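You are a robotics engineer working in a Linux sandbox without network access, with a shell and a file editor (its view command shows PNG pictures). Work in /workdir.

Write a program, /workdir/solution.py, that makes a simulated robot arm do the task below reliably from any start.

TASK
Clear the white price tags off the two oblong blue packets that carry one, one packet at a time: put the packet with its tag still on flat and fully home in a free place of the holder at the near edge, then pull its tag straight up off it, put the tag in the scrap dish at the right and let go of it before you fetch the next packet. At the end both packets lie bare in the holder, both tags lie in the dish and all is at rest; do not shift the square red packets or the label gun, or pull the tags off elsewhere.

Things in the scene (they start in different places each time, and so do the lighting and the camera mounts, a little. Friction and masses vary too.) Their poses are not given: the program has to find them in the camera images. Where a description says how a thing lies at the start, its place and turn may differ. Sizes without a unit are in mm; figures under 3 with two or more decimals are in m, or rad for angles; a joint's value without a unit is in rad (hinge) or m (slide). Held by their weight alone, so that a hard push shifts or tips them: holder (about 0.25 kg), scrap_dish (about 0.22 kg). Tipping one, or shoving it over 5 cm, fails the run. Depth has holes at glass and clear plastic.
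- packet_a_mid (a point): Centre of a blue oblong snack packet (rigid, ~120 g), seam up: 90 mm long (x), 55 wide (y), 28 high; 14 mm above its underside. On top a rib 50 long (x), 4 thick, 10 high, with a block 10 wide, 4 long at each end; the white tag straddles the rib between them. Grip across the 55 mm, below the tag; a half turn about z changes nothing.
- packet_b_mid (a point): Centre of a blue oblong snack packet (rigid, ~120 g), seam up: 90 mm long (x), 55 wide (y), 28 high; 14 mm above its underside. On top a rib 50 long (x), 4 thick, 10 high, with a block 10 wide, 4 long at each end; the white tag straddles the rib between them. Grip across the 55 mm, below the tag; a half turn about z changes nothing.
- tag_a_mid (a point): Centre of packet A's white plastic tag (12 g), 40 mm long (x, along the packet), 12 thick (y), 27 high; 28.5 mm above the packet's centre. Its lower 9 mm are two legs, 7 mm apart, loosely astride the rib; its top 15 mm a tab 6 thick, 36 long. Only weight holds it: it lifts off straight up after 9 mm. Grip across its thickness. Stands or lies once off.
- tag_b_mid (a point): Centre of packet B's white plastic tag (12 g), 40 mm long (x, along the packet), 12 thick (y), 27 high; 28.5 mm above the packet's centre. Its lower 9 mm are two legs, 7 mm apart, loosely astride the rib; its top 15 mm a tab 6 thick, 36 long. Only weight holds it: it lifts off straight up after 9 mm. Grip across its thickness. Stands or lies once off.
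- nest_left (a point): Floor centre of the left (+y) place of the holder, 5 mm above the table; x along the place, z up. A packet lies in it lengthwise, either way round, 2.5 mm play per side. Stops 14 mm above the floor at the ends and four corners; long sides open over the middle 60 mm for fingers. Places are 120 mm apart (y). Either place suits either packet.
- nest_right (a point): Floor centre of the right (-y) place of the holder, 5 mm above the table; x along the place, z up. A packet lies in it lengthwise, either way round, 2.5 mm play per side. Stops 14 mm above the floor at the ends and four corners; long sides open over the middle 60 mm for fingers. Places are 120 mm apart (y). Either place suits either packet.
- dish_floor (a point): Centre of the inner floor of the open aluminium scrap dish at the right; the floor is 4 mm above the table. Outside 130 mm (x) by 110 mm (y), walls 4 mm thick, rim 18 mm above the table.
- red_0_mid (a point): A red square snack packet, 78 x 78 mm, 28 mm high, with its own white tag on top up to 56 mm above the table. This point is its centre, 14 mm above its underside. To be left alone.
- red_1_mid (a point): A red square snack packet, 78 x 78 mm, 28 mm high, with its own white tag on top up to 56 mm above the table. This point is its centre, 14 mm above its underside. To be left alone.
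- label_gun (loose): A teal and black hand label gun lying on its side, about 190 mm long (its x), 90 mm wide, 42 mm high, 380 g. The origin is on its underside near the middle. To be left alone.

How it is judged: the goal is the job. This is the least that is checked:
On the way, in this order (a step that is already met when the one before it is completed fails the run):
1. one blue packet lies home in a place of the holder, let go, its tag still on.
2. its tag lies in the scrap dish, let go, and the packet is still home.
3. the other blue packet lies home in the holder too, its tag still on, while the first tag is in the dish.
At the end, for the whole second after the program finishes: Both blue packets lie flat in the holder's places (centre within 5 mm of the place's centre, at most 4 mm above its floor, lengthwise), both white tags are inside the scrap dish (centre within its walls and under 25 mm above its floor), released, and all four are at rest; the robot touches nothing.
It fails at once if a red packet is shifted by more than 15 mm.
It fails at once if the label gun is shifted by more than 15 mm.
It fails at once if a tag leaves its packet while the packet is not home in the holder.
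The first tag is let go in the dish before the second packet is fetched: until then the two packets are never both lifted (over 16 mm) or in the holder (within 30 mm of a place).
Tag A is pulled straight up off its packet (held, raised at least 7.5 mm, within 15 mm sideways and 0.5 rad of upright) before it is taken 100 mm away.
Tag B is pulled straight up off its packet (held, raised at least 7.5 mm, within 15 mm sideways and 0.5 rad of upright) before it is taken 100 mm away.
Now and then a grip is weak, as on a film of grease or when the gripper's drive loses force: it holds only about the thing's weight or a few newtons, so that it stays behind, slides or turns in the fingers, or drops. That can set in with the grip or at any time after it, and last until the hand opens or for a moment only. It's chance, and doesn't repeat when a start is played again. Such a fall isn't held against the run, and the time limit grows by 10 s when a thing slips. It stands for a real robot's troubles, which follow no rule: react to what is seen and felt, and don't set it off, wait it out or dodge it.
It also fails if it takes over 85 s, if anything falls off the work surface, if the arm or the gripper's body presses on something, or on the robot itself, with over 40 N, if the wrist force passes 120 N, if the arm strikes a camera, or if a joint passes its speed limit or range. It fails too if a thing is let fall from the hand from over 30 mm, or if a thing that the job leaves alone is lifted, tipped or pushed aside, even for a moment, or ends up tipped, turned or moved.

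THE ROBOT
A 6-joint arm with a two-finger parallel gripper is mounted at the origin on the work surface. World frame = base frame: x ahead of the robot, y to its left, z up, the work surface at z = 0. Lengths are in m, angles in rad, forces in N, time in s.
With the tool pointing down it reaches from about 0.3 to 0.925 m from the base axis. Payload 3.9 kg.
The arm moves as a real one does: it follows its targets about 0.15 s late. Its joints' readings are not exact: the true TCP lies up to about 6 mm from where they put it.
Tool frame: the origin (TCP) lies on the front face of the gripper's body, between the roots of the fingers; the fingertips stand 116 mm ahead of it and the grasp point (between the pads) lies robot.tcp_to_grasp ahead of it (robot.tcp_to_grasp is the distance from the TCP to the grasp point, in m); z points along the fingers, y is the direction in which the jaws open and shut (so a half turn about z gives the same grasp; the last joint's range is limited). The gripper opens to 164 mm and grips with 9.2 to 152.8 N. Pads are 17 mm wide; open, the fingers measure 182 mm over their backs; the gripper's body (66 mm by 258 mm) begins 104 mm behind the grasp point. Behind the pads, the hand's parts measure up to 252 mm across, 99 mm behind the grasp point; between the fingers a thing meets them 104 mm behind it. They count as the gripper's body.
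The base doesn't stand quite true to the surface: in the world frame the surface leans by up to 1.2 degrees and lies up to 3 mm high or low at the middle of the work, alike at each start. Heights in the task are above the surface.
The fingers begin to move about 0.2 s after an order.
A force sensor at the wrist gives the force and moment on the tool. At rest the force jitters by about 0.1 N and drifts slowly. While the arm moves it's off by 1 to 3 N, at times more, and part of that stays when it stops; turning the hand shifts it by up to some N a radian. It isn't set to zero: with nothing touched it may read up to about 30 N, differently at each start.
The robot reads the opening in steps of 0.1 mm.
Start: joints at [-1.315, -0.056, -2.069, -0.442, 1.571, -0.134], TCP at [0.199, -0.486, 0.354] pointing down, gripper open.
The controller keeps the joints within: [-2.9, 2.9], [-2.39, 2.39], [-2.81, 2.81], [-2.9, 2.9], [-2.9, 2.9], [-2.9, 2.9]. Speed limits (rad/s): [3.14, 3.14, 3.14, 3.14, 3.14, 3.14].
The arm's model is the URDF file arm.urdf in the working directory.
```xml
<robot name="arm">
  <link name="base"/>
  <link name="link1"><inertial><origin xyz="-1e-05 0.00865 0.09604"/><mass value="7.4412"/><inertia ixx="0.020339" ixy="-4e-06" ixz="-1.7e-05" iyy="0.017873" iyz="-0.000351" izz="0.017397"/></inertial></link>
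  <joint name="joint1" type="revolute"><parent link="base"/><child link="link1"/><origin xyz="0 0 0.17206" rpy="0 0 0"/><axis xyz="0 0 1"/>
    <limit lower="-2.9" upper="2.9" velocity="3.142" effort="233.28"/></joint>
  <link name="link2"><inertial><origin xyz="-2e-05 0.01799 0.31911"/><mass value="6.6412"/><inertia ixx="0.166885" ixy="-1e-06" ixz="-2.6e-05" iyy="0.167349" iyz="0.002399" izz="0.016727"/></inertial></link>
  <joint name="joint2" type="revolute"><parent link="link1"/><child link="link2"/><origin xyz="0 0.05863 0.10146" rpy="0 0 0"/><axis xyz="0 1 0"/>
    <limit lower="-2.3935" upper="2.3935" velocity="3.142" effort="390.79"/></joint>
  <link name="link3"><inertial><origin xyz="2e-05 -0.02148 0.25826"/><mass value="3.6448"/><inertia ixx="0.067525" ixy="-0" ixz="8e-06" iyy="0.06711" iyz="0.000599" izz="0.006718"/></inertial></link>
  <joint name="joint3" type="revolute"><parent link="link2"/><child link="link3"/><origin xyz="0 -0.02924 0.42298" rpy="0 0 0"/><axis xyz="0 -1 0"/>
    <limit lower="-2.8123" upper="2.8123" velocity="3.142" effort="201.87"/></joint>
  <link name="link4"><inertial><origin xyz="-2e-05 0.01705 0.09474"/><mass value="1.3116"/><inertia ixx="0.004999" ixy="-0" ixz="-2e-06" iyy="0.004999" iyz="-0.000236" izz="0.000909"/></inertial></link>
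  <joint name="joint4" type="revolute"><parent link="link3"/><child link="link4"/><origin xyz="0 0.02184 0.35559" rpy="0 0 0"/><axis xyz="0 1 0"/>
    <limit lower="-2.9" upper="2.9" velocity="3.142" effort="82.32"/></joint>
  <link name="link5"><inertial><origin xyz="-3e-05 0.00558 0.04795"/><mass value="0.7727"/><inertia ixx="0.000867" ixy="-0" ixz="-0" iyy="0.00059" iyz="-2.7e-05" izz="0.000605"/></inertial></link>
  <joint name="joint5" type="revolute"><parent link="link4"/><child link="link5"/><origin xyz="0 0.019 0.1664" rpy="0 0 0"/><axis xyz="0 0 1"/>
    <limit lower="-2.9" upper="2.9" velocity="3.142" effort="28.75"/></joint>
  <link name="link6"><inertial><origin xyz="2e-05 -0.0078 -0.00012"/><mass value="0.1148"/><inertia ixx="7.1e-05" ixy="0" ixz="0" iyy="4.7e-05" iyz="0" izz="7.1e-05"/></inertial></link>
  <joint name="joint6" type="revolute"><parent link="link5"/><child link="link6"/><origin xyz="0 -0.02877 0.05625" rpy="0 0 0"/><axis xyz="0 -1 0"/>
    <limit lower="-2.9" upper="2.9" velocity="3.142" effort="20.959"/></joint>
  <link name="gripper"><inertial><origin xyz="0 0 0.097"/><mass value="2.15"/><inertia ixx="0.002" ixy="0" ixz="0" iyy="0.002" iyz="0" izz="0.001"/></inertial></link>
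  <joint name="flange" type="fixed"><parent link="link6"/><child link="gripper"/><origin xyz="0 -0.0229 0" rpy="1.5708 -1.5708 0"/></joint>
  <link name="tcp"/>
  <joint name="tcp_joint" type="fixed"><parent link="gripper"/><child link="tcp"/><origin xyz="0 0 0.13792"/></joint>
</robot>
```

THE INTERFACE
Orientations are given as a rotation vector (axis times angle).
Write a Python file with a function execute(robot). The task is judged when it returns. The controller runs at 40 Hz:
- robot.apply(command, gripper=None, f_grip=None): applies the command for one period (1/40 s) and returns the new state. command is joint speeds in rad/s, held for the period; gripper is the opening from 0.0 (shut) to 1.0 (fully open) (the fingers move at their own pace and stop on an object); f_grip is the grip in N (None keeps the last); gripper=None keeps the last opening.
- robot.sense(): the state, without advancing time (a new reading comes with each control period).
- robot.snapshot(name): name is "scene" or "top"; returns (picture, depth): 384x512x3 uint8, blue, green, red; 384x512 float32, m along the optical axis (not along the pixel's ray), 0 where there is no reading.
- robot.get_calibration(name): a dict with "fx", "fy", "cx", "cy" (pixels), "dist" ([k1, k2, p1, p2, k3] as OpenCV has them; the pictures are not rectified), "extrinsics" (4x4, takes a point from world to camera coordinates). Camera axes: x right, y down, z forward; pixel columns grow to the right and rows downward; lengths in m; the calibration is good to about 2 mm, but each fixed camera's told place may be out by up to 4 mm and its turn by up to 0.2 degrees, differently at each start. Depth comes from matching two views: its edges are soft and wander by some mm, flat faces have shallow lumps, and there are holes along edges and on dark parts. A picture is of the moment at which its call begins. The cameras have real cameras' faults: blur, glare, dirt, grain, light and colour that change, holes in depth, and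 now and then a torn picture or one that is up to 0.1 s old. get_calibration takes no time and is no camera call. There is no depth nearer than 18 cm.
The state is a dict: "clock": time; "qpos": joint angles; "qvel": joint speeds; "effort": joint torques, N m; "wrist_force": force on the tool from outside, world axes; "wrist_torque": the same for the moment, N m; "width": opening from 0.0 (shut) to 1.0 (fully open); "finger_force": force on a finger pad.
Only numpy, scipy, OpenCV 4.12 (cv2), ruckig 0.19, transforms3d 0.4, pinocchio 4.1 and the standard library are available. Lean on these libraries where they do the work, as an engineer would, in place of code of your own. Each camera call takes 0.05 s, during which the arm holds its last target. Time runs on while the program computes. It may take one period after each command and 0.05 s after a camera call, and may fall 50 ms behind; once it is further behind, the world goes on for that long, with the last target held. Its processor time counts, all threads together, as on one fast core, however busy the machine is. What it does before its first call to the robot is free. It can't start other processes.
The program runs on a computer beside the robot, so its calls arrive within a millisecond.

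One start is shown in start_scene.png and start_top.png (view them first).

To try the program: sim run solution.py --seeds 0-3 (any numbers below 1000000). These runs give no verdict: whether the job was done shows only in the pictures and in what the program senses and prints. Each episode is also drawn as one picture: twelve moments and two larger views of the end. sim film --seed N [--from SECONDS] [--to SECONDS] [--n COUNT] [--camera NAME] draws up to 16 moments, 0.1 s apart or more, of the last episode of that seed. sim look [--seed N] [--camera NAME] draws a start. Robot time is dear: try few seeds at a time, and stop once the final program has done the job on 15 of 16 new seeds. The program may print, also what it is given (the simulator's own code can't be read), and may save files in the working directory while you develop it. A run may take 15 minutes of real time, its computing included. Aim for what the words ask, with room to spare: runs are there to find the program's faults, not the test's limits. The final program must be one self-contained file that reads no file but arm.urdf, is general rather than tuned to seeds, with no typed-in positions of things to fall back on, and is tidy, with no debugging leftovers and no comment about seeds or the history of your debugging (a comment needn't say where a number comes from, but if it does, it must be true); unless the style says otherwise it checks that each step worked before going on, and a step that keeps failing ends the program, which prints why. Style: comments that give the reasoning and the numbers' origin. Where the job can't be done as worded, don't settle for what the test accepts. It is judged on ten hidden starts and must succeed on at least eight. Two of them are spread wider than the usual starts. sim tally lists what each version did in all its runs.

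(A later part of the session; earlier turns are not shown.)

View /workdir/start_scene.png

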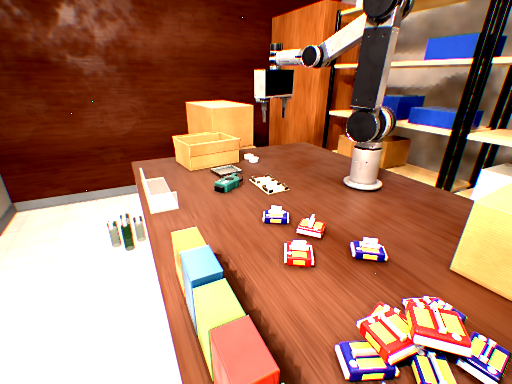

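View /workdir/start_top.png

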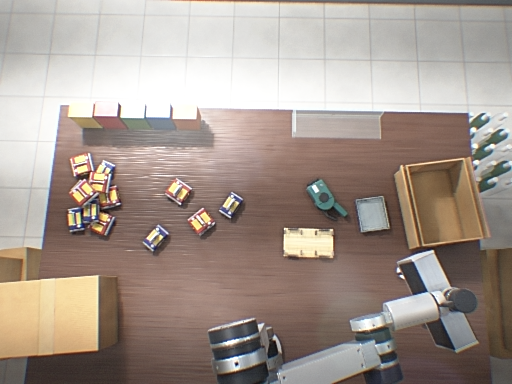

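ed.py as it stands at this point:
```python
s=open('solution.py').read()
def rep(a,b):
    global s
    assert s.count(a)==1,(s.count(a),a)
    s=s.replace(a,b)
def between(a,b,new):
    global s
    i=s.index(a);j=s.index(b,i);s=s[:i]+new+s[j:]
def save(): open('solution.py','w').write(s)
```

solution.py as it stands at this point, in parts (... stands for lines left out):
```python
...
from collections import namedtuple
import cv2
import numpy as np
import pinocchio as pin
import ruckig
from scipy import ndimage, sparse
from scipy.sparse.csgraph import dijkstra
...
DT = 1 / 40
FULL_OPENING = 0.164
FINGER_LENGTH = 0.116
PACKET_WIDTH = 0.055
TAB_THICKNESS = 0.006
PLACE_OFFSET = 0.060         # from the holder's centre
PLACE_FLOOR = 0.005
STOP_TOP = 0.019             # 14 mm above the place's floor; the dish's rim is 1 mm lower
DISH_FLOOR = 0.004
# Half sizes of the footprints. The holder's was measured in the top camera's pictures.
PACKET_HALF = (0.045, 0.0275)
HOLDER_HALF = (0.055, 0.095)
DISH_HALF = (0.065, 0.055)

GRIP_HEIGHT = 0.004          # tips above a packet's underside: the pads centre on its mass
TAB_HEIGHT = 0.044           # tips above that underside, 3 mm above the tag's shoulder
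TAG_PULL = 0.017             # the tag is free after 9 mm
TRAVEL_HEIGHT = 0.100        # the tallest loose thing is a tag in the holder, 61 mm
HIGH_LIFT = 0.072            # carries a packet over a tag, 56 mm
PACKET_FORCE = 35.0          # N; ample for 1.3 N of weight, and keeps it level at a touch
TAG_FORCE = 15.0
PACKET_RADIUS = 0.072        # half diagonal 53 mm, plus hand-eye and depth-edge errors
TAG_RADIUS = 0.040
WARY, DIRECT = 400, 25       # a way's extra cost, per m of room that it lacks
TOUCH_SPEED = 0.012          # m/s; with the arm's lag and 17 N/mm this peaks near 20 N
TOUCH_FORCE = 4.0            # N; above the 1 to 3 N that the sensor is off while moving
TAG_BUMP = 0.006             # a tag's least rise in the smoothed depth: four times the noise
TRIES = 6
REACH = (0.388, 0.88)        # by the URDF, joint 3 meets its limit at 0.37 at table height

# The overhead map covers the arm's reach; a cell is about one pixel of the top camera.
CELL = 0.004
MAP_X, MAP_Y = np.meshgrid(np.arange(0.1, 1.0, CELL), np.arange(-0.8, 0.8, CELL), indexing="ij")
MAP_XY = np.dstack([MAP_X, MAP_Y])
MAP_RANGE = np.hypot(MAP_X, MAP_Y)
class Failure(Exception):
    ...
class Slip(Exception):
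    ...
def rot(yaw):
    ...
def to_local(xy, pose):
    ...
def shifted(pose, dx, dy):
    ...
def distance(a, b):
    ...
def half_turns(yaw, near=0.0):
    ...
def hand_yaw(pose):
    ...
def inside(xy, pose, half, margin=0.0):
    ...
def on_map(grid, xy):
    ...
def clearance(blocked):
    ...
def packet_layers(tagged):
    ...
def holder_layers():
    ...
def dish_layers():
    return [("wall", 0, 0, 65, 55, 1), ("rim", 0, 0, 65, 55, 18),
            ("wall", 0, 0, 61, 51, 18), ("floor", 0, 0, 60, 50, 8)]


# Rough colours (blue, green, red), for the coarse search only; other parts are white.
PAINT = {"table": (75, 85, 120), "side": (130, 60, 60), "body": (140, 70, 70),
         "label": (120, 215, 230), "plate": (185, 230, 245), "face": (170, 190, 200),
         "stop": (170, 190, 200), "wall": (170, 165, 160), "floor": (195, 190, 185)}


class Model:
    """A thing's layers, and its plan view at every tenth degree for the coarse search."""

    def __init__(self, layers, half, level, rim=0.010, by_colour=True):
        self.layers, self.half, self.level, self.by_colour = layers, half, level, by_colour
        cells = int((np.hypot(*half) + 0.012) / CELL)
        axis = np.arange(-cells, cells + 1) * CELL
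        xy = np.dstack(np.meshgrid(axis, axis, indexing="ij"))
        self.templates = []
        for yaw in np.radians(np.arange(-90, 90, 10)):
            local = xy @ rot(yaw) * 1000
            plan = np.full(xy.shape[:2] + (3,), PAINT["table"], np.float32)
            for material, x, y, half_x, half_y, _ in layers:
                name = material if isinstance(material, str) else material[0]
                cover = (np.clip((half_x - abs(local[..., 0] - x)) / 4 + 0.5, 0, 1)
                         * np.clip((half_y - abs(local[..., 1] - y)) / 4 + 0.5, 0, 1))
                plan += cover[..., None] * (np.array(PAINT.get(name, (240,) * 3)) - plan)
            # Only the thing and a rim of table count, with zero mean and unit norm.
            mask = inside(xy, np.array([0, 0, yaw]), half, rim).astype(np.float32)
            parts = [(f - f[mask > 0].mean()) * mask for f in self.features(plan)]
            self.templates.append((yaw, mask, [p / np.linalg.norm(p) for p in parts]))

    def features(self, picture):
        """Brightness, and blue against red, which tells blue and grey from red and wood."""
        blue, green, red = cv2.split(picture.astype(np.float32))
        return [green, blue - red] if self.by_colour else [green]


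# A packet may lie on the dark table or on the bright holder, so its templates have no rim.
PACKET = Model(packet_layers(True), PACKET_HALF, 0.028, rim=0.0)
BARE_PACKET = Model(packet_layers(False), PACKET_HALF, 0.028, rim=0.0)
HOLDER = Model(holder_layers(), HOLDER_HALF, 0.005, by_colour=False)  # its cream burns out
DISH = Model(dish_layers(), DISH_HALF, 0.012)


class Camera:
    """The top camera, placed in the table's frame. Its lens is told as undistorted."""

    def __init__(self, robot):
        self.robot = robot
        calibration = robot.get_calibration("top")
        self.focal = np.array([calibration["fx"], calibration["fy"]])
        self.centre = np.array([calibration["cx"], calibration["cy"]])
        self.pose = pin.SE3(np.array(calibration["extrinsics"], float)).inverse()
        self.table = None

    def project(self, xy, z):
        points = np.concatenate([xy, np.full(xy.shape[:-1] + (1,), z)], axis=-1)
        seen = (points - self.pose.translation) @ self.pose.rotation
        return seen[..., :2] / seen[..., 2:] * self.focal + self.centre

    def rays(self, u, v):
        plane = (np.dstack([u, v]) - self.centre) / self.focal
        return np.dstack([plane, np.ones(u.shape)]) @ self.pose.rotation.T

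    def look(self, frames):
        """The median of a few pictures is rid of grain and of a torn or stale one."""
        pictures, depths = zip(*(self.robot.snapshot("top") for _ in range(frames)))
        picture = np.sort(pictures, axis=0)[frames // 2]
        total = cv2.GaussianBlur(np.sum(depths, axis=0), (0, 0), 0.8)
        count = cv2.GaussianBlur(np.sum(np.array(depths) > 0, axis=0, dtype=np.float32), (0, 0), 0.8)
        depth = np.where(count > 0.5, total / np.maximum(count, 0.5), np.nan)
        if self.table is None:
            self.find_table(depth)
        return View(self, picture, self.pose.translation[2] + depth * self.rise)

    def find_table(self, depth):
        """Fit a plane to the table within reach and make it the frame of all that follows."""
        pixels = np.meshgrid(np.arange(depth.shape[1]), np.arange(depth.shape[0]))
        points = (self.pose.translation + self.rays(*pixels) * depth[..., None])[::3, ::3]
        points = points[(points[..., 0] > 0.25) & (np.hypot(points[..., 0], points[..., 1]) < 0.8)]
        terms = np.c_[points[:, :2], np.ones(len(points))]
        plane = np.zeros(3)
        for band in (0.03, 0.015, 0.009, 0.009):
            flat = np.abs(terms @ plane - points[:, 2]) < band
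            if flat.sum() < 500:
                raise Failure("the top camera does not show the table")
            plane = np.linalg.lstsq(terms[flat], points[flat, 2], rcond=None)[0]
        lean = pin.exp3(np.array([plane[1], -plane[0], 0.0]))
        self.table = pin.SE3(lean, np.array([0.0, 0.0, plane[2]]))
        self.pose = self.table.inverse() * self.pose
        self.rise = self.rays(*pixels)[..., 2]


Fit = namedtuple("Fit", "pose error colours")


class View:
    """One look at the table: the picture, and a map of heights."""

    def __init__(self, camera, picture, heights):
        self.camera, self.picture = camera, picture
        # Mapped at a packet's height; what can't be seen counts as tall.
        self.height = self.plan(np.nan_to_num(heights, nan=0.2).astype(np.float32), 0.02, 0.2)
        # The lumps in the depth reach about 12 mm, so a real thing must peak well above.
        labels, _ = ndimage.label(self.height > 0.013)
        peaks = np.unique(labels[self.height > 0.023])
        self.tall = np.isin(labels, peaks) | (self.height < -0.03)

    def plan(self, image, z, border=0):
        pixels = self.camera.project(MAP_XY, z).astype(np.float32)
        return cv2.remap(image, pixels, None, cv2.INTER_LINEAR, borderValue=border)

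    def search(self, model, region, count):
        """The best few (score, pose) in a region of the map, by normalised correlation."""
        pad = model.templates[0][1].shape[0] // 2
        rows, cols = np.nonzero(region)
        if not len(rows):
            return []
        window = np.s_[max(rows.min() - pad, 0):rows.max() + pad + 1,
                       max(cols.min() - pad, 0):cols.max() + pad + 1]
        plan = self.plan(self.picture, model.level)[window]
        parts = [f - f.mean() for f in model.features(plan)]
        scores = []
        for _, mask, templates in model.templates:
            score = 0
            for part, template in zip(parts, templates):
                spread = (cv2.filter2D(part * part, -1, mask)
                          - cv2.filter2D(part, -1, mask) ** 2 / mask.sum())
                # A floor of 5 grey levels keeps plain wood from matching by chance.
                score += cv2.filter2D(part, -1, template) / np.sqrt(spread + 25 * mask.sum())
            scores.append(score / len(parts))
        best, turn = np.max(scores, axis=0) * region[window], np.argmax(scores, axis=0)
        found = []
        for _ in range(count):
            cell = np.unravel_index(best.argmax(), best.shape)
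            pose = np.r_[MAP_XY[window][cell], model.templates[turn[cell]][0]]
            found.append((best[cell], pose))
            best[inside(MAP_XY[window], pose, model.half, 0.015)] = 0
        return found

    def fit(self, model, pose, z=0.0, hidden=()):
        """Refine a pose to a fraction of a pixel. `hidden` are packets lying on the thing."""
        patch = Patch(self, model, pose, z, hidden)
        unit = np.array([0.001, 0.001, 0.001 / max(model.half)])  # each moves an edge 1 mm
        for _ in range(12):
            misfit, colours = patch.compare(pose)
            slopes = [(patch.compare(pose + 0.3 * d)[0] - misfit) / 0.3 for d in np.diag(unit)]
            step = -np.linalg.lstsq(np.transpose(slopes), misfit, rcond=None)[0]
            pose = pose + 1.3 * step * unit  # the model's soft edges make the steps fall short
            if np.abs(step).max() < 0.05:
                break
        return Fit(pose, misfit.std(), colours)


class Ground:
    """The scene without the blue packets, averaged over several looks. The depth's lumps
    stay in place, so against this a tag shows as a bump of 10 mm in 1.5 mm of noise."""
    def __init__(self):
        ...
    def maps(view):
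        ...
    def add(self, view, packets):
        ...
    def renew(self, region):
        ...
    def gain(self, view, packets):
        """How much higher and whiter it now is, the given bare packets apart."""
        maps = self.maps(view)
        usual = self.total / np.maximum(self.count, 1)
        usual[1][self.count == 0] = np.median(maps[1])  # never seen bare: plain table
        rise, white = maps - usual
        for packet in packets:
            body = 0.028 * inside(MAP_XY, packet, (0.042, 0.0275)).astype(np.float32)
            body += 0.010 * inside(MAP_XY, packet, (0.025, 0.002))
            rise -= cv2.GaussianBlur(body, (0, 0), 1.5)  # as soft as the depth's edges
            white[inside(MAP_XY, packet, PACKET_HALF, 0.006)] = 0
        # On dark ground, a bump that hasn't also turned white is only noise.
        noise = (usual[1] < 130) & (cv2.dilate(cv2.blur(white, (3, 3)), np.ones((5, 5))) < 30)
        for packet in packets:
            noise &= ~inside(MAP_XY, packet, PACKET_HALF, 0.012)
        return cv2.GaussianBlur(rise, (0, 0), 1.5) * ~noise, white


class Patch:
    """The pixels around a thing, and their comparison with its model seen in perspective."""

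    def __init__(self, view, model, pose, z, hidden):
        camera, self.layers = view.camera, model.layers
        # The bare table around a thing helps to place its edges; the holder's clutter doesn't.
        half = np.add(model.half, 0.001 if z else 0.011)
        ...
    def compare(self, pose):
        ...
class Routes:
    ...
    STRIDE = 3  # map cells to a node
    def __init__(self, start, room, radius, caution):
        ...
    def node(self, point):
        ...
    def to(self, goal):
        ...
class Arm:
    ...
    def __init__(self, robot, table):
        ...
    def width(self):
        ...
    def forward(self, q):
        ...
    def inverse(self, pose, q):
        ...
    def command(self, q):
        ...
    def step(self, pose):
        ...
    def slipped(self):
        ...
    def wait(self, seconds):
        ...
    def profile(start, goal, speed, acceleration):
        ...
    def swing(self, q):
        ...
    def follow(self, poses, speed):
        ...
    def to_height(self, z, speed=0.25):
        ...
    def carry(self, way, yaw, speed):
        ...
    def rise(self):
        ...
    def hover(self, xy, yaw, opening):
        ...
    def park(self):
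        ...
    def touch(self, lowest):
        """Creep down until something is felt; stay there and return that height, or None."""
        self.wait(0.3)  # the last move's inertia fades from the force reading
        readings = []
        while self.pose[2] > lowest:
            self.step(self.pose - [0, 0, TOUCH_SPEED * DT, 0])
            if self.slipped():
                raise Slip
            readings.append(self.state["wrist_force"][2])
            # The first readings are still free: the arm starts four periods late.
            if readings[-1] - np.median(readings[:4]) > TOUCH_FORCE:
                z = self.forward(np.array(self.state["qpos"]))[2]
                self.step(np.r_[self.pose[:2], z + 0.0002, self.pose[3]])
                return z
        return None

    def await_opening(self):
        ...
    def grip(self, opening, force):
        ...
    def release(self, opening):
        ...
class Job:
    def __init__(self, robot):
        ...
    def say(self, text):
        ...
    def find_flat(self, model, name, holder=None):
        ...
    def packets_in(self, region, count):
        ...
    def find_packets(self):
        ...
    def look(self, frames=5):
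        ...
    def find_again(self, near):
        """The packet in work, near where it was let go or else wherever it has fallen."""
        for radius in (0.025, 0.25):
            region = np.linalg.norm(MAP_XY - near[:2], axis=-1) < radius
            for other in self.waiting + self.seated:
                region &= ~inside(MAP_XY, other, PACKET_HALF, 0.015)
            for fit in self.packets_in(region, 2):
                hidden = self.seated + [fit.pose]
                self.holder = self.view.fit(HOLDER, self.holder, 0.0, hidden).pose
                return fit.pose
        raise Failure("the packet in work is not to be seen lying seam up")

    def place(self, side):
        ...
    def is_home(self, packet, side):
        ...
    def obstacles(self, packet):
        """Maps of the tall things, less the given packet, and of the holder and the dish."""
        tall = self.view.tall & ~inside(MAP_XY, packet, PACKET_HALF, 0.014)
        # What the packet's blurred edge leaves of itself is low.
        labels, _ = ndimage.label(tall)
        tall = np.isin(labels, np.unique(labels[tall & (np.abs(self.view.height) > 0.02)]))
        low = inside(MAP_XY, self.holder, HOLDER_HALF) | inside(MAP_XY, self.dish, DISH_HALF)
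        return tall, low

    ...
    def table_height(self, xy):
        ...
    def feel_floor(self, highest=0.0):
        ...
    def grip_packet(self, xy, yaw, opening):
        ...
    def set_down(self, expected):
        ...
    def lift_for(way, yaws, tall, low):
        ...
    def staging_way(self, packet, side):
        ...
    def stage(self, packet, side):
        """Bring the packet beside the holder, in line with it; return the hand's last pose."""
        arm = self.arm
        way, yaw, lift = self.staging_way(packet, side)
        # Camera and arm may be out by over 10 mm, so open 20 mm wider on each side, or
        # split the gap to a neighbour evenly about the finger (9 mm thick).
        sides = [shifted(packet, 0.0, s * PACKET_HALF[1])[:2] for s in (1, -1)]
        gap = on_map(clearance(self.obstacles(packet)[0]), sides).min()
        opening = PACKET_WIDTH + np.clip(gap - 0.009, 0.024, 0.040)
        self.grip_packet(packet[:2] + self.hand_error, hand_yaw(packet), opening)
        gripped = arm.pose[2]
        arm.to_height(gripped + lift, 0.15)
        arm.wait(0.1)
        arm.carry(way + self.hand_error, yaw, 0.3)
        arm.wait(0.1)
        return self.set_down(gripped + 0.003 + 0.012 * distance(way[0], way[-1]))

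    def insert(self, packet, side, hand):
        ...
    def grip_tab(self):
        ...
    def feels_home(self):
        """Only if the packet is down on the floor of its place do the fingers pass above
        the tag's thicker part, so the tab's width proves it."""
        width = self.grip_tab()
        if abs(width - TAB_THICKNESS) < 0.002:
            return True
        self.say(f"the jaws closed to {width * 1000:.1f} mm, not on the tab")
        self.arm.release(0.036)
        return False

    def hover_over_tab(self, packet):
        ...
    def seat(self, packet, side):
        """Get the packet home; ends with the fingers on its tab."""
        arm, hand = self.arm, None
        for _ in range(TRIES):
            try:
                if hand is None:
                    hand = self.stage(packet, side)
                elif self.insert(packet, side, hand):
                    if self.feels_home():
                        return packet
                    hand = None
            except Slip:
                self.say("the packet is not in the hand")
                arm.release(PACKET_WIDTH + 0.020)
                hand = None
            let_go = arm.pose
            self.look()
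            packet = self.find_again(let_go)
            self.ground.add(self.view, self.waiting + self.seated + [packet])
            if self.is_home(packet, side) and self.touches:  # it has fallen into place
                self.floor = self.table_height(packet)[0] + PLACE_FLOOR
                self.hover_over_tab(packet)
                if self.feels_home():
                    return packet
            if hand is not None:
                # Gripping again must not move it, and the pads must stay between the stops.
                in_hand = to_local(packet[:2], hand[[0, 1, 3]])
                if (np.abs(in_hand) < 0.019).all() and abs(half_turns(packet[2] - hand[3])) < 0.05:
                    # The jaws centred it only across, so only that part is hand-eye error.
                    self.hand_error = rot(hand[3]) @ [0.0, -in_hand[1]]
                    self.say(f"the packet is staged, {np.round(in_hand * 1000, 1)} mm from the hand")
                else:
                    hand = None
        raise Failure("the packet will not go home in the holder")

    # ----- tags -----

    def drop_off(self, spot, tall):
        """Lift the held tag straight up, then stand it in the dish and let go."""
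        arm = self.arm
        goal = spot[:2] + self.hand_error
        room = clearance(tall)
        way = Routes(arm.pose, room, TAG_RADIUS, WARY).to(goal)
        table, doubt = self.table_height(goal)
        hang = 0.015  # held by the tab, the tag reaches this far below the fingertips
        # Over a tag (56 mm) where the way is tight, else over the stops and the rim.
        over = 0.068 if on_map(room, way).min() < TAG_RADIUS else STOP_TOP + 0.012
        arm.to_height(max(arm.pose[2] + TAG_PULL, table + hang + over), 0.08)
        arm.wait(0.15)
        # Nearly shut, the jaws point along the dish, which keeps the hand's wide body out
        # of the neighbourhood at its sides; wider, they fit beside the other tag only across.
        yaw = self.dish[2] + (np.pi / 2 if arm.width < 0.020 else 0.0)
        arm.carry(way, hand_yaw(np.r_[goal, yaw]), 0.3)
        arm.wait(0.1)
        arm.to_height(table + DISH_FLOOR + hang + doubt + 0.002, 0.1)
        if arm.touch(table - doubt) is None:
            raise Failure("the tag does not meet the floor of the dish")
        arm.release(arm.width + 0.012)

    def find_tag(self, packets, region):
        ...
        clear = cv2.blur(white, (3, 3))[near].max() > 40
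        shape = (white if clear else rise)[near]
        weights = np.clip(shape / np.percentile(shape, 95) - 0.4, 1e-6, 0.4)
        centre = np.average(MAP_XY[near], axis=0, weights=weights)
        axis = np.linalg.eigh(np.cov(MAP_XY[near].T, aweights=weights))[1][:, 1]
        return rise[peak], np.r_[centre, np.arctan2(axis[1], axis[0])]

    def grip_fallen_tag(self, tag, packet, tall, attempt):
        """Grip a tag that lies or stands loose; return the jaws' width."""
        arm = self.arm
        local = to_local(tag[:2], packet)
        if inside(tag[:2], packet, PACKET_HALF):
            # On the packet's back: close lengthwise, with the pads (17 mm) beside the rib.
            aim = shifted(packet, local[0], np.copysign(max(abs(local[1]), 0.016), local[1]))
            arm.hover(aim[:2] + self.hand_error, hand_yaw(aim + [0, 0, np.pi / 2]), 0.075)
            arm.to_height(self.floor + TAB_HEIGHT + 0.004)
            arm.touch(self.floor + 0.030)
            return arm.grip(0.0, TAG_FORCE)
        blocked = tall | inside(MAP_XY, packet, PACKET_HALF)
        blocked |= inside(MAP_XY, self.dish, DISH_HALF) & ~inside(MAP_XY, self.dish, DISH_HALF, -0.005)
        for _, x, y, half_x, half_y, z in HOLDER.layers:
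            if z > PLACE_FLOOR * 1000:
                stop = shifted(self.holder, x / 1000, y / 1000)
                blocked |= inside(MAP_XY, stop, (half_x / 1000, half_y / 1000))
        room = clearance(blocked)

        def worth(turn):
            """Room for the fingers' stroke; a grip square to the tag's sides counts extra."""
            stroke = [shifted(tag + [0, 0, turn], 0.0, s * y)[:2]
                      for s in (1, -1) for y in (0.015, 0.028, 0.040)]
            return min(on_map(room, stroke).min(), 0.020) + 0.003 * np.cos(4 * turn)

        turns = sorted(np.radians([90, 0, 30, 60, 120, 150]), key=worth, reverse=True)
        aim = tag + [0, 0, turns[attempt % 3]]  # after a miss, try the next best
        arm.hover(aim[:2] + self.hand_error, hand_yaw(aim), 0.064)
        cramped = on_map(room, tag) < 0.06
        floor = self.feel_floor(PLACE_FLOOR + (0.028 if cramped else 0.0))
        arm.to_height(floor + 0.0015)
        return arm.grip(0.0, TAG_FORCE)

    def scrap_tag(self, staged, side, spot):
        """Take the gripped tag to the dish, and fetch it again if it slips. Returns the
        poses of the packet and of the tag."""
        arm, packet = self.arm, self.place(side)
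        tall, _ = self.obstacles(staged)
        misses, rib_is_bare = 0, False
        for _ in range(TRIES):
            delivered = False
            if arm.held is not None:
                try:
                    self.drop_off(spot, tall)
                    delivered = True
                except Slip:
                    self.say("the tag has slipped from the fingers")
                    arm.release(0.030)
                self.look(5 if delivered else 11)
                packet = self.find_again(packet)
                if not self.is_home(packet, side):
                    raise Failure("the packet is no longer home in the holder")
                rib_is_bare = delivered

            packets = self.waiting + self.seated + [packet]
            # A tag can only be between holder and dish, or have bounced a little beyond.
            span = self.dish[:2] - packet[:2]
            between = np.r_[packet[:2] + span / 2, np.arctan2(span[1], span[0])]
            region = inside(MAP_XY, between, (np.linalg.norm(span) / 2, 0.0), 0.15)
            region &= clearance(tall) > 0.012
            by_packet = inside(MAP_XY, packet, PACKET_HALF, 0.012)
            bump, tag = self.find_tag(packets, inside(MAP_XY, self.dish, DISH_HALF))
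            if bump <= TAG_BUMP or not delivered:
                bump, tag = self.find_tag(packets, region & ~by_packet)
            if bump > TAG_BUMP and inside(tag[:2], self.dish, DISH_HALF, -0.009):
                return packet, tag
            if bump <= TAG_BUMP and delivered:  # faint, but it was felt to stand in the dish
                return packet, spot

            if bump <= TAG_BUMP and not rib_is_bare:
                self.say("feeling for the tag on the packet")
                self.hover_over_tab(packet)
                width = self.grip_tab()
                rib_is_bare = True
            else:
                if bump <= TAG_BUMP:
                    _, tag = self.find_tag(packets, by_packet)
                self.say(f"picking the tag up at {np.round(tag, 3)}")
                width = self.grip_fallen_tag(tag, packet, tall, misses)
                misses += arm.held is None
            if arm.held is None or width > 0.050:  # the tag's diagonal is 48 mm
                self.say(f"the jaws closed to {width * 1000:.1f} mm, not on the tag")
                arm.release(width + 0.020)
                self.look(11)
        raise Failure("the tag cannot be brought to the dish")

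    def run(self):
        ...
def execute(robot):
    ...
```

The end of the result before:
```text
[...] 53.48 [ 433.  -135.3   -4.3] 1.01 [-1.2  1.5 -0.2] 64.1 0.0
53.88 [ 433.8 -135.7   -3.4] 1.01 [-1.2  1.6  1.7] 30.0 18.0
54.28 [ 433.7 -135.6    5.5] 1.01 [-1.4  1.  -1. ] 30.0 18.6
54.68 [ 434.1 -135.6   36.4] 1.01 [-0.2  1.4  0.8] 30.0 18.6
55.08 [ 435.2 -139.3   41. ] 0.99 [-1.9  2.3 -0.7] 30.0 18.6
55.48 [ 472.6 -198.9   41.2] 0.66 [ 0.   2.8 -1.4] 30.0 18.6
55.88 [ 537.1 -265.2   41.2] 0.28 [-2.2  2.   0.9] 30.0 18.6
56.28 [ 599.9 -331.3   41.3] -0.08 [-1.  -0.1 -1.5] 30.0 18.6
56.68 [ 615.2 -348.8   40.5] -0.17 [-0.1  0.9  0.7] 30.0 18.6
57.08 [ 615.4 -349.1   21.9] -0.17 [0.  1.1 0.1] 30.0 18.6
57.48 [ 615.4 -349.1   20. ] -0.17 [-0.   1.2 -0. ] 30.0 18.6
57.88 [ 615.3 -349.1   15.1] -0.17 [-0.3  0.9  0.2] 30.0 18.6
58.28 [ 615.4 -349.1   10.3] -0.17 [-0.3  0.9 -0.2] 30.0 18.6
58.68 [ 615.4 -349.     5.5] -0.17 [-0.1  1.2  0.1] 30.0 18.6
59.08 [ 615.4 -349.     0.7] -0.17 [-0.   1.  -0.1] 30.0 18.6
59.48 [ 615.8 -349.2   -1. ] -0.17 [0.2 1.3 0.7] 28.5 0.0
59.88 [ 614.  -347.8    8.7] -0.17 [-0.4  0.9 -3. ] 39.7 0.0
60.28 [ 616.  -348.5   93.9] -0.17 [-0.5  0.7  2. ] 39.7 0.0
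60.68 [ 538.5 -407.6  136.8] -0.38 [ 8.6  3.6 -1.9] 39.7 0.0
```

```bash
cd /workdir; python3 - <<'E'
from ed import *
rep("PACKET_FORCE = 35.0          # N; ample for 1.3 N of weight, and keeps it level at a touch","PACKET_FORCE = 70.0          # N; keeps the packet level when one end meets a stop")
rep("TOUCH_SPEED = 0.012          # m/s; with the arm's lag and 17 N/mm this peaks near 20 N\nTOUCH_FORCE = 4.0            # N; above the 1 to 3 N that the sensor is off while moving",
"TOUCH_RATE = 0.019           # creep in m/s per m of reach: the arm is stiffer near its base\nTOUCH_FORCE = 3.0            # N; while the arm creeps, the reading wanders by under 1 N")
rep('''        readings = []
''','''        readings, speed = [], TOUCH_RATE * np.hypot(*self.pose[:2])
''')
rep("TOUCH_SPEED * DT","speed * DT")
rep("TAG_BUMP = 0.006             # a tag's least rise in the smoothed depth: four times the noise","TAG_BUMP = 0.006             # the least bump taken for a tag: four times the noise")
rep("as a bump of 10 mm in 1.5 mm of noise","as a bump of 7 to 13 mm in 1.5 mm of noise")
between("        # On dark ground, a bump","class Patch",'''        # Turning white counts as up to 4 mm more. On dark ground, a bump that hasn't
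        # turned white is only noise.
        patchy = cv2.blur(white, (3, 3))
        bump = cv2.GaussianBlur(rise + 0.004 * np.clip(patchy / 80, 0, 1), (0, 0), 1.5)
        noise = (usual[1] < 130) & (cv2.dilate(patchy, np.ones((5, 5))) < 30)
        for packet in packets:
            noise &= ~inside(MAP_XY, packet, PACKET_HALF, 0.012)
        return bump * ~noise, white


''')
rep('''                self.holder = self.view.fit(HOLDER, self.holder, 0.0, hidden).pose
''','''                before = self.holder
                self.holder = self.view.fit(HOLDER, before, 0.0, hidden).pose
                self.nudged |= distance(before, self.holder) > 0.003
''') if 0 else None
rep('''            packet = self.find_again(let_go)
''','''            packet = self.find_again(let_go)
            if distance(holder, self.holder) > 0.003:  # a falling packet has shifted it
                self.ground.renew(inside(MAP_XY, self.holder, HOLDER_HALF, 0.03))
''')
rep("let_go = arm.pose\n","let_go, holder = arm.pose, self.holder\n")
rep('''        low = inside(MAP_XY, self.holder''','''        # The hand's body, 116 mm above the tips, reaches 70 mm further out than a packet.
        # Heights of 0.2 m and more are holes and the parked arm; a box shows its sides.
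        high = ndimage.binary_opening((self.view.height > 0.085) & (self.view.height < 0.19))
        tall |= clearance(high) < 0.070
        low = inside(MAP_XY, self.holder''')
rep('''        goal = spot[:2] + self.hand_error
''','''        # A tag held the wide way goes nearer the middle, so the fingers stay off the wall.
        along = to_local(spot[:2], self.dish)[0]
        along = np.copysign(min(abs(along), 0.037 - arm.width / 2), along)
        goal = shifted(self.dish, along, 0.0)[:2] + self.hand_error
''')
rep("def drop_off(self, spot, tall):\n        \"\"\"Lift the held tag straight up, then stand it in the dish and let go.\"\"\"","def drop_off(self, spot, tall, hang):\n        \"\"\"Lift the held tag straight up, then set it down in the dish and let go. It\n        reaches `hang` below the fingertips.\"\"\"")
rep("        hang = 0.015  # held by the tab, the tag reaches this far below the fingertips\n","")
between("        # Nearly shut, the jaws","        arm.wait(0.1)\n        arm.to_height(table + DISH",'''        # The jaws open along the dish's length, where the fingers have most room.
        arm.carry(way, hand_yaw(np.r_[goal, self.dish[2] + np.pi / 2]), 0.3)
''')
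rep("arm.release(arm.width + 0.012)","arm.release(arm.width + 0.010)")
rep("self.drop_off(spot, tall)","self.drop_off(spot, tall, hang)")
rep("misses, rib_is_bare = 0, False","misses, rib_is_bare, hang = 0, False, TAB_HANG")
rep('''                width = self.grip_tab()
                rib_is_bare = True''','''                width = self.grip_tab()
                rib_is_bare, hang = True, TAB_HANG''')
rep("                misses += arm.held is None\n","                misses, hang = misses + (arm.held is None), 0.005\n")
rep("TAG_PULL = ","TAB_HANG = 0.015             # which leaves this much of the tag below the tips\nTAG_PULL = ")
rep("            if arm.held is None or width > 0.050:  # the tag's diagonal is 48 mm\n","            if not 0.005 < width < 0.049:  # from the tab to the tag's diagonal; the rib is 4 by 50\n")
between("        def worth(turn):","        arm.to_height(floor + 0.0015)",'''        def leeway(turn):
            """The least room along the fingers' stroke."""
            stroke = [shifted(tag + [0, 0, turn], 0.0, s * y)[:2]
                      for s in (1, -1) for y in (0.015, 0.028, 0.040)]
            return on_map(room, stroke).min()

        # Given room, a grip square to the tag's sides is best. After a miss, try the next.
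        turn = sorted(np.radians([90, 0, 30, 60, 120, 150]), reverse=True,
                      key=lambda t: min(leeway(t), 0.020) + 0.003 * np.cos(4 * t))[misses % 3]
        aim = tag + [0, 0, turn]
        arm.hover(aim[:2] + self.hand_error, hand_yaw(aim), 0.064)
        # In a tight spot, a finger may come down on a stop or on the packet (28 mm).
        floor = self.feel_floor(PLACE_FLOOR + (0.028 if leeway(turn) < 0.022 else 0.0))
''')
rep("tall, attempt):","tall, misses):")
save()
E
cat >> force.py <<'E'
_in=Job.insert; _k=[0]
def _ins(self,packet,side,hand):
    off=OFFS[_k[0]] if _k[0]<len(OFFS) else (0,0); _k[0]+=1
    print('       [dev] aim error',off); return _in(self,packet-np.r_[rot(packet[2])@off*1e-3,0],side,hand)
Job.insert=_ins
E
mk(){ (cat solution.py tail.py; echo "FAULTS=$2; OFFS=$3"; cat force.py) > $1; }
mk f1.py "[]" "[(3.2,0),(0,-3.2)]"; mk f2.py "[]" "[(-3.2,0),(0,3.2)]"
sim run f1.py --seeds 6; sim run f2.py --seeds 7
```

```text
seed 6: ran (58.54 s, 1.99 s of it while the program computed)
  peaks (forces smoothed over 0.04 s; joint_speed as a share of its limit): {'wrist_N': 29.86, 'joint_speed': 0.67}
  printed:
           [dev] lift 0.012
           [dev] floor -4.6 expected 0.0 +-13.0 0.0
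           [dev] packet [ 0.5937 -0.0332 -0.051 ] holder moved [-0. -0. -0.] rel [133. 106.] -0.1deg
     12.2 s  the packet is staged, [ 1.7 -1.2] mm from the hand
           [dev] aim error (3.2, 0)
           [dev] floor -5.8 expected -4.6 +-5.9 0.0
     20.0 s  the packet touches 10.6 mm above the table
     21.8 s  the packet is home
           [dev] packet [ 0.4571 -0.1943 -0.0517] holder moved [-0.2 -0.  -0.1] in nest err 4.5 -2.1 0.0deg
           [dev] bump 12.1 [ 0.459 -0.327  1.034] in dish [30. -4.] packet resid 9.0 bare fit err 4.6 -2.1 -0.2deg
     28.6 s  its tag is in the dish
           [dev] packet [ 0.4947  0.289  -1.4463] holder moved [ 0.  -0.1  0. ] rel [ 17. 423.] -79.9deg
           [dev] lift 0.012
           [dev] floor -3.9 expected -4.6 +-4.4 0.0
           [dev] packet [ 0.4594  0.0397 -0.0455] holder moved [0.  0.1 0. ] rel [ -5. 172.] 0.4deg
     39.0 s  the packet is staged, [-0.5 -1.5] mm from the hand
           [dev] aim error (0, -3.2)
           [dev] floor -4.7 expected -5.8 +-4.8 0.0
     45.4 s  the packet touches 18.2 mm above the table
     48.4 s  the packet touches 4.5 mm above the table
     50.2 s  the packet is home
           [dev] packet [ 0.4616 -0.0739 -0.0505] holder moved [ 0.5 -1.  -0.3] in nest err 1.9 -0.7 0.3deg
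           [dev] bump 11.6 [ 0.402 -0.315  1.677] in dish [-28.   5.] packet resid 9.8 bare fit err 1.9 -0.9 0.3deg
     57.2 s  its tag is in the dish
    Done: both packets lie bare in the holder and both tags in the dish.
    key 03166 peak at 15.2
seed 6 drawn, picture: /workdir/pics/film_17_6.png
1 run
seed 7: ran (60.89 s, 2.09 s of it while the program computed)
  peaks (forces smoothed over 0.04 s; joint_speed as a share of its limit): {'wrist_N': 28.66, 'joint_speed': 0.67}
  printed:
           [dev] lift 0.028999999999999998
           [dev] floor -4.6 expected 0.0 +-13.0 0.0
           [dev] packet [ 0.4267 -0.2863 -0.0988] holder moved [-0. -0.  0.] rel [  -2. -167.] 0.4deg
     14.2 s  the packet is staged, [ 2.9 -2. ] mm from the hand
           [dev] aim error (-3.2, 0)
           [dev] floor -5.5 expected -4.6 +-9.3 0.0
     21.7 s  the packet touches 11.2 mm above the table
     23.4 s  the packet is home
           [dev] packet [ 0.437  -0.1791 -0.1034] holder moved [0.3 1.2 0.1] in nest err -3.1 -0.7 -0.1deg
           [dev] bump 10.9 [ 0.608 -0.374  1.783] in dish [32.  3.] packet resid 9.2 bare fit err -3.0 -1.2 -0.1deg
     30.0 s  its tag is in the dish
           [dev] packet [ 0.6174  0.3121 -0.7053] holder moved [-0. -0. -0.] rel [126. 446.] -34.5deg
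           [dev] lift 0.012
           [dev] floor -5.9 expected -4.6 +-4.9 0.0
           [dev] packet [ 0.4527  0.0533 -0.0945] holder moved [-0. -0. -0.] rel [-11. 172.] 0.5deg
     40.1 s  the packet is staged, [ 4.5 -0.1] mm from the hand
           [dev] aim error (0, 3.2)
           [dev] floor -4.9 expected -4.6 +-5.2 0.0
     46.7 s  the packet touches 18.7 mm above the table
     48.1 s  the packet touches 18.7 mm above the table
     51.2 s  the packet touches 4.8 mm above the table
     52.9 s  the packet is home
           [dev] packet [ 0.4551 -0.059  -0.1092] holder moved [ 0.3 -0.4 -0.1] in nest err 2.1 1.0 -0.2deg
           [dev] bump 10.7 [ 0.558 -0.383  1.667] in dish [-19.   1.] packet resid 7.1 bare fit err 2.2 0.7 -0.2deg
     59.6 s  its tag is in the dish
    Done: both packets lie bare in the holder and both tags in the dish.
    key 13199 peak at 6.1
seed 7 drawn, picture: /workdir/pics/film_18_7.png
1 run
```

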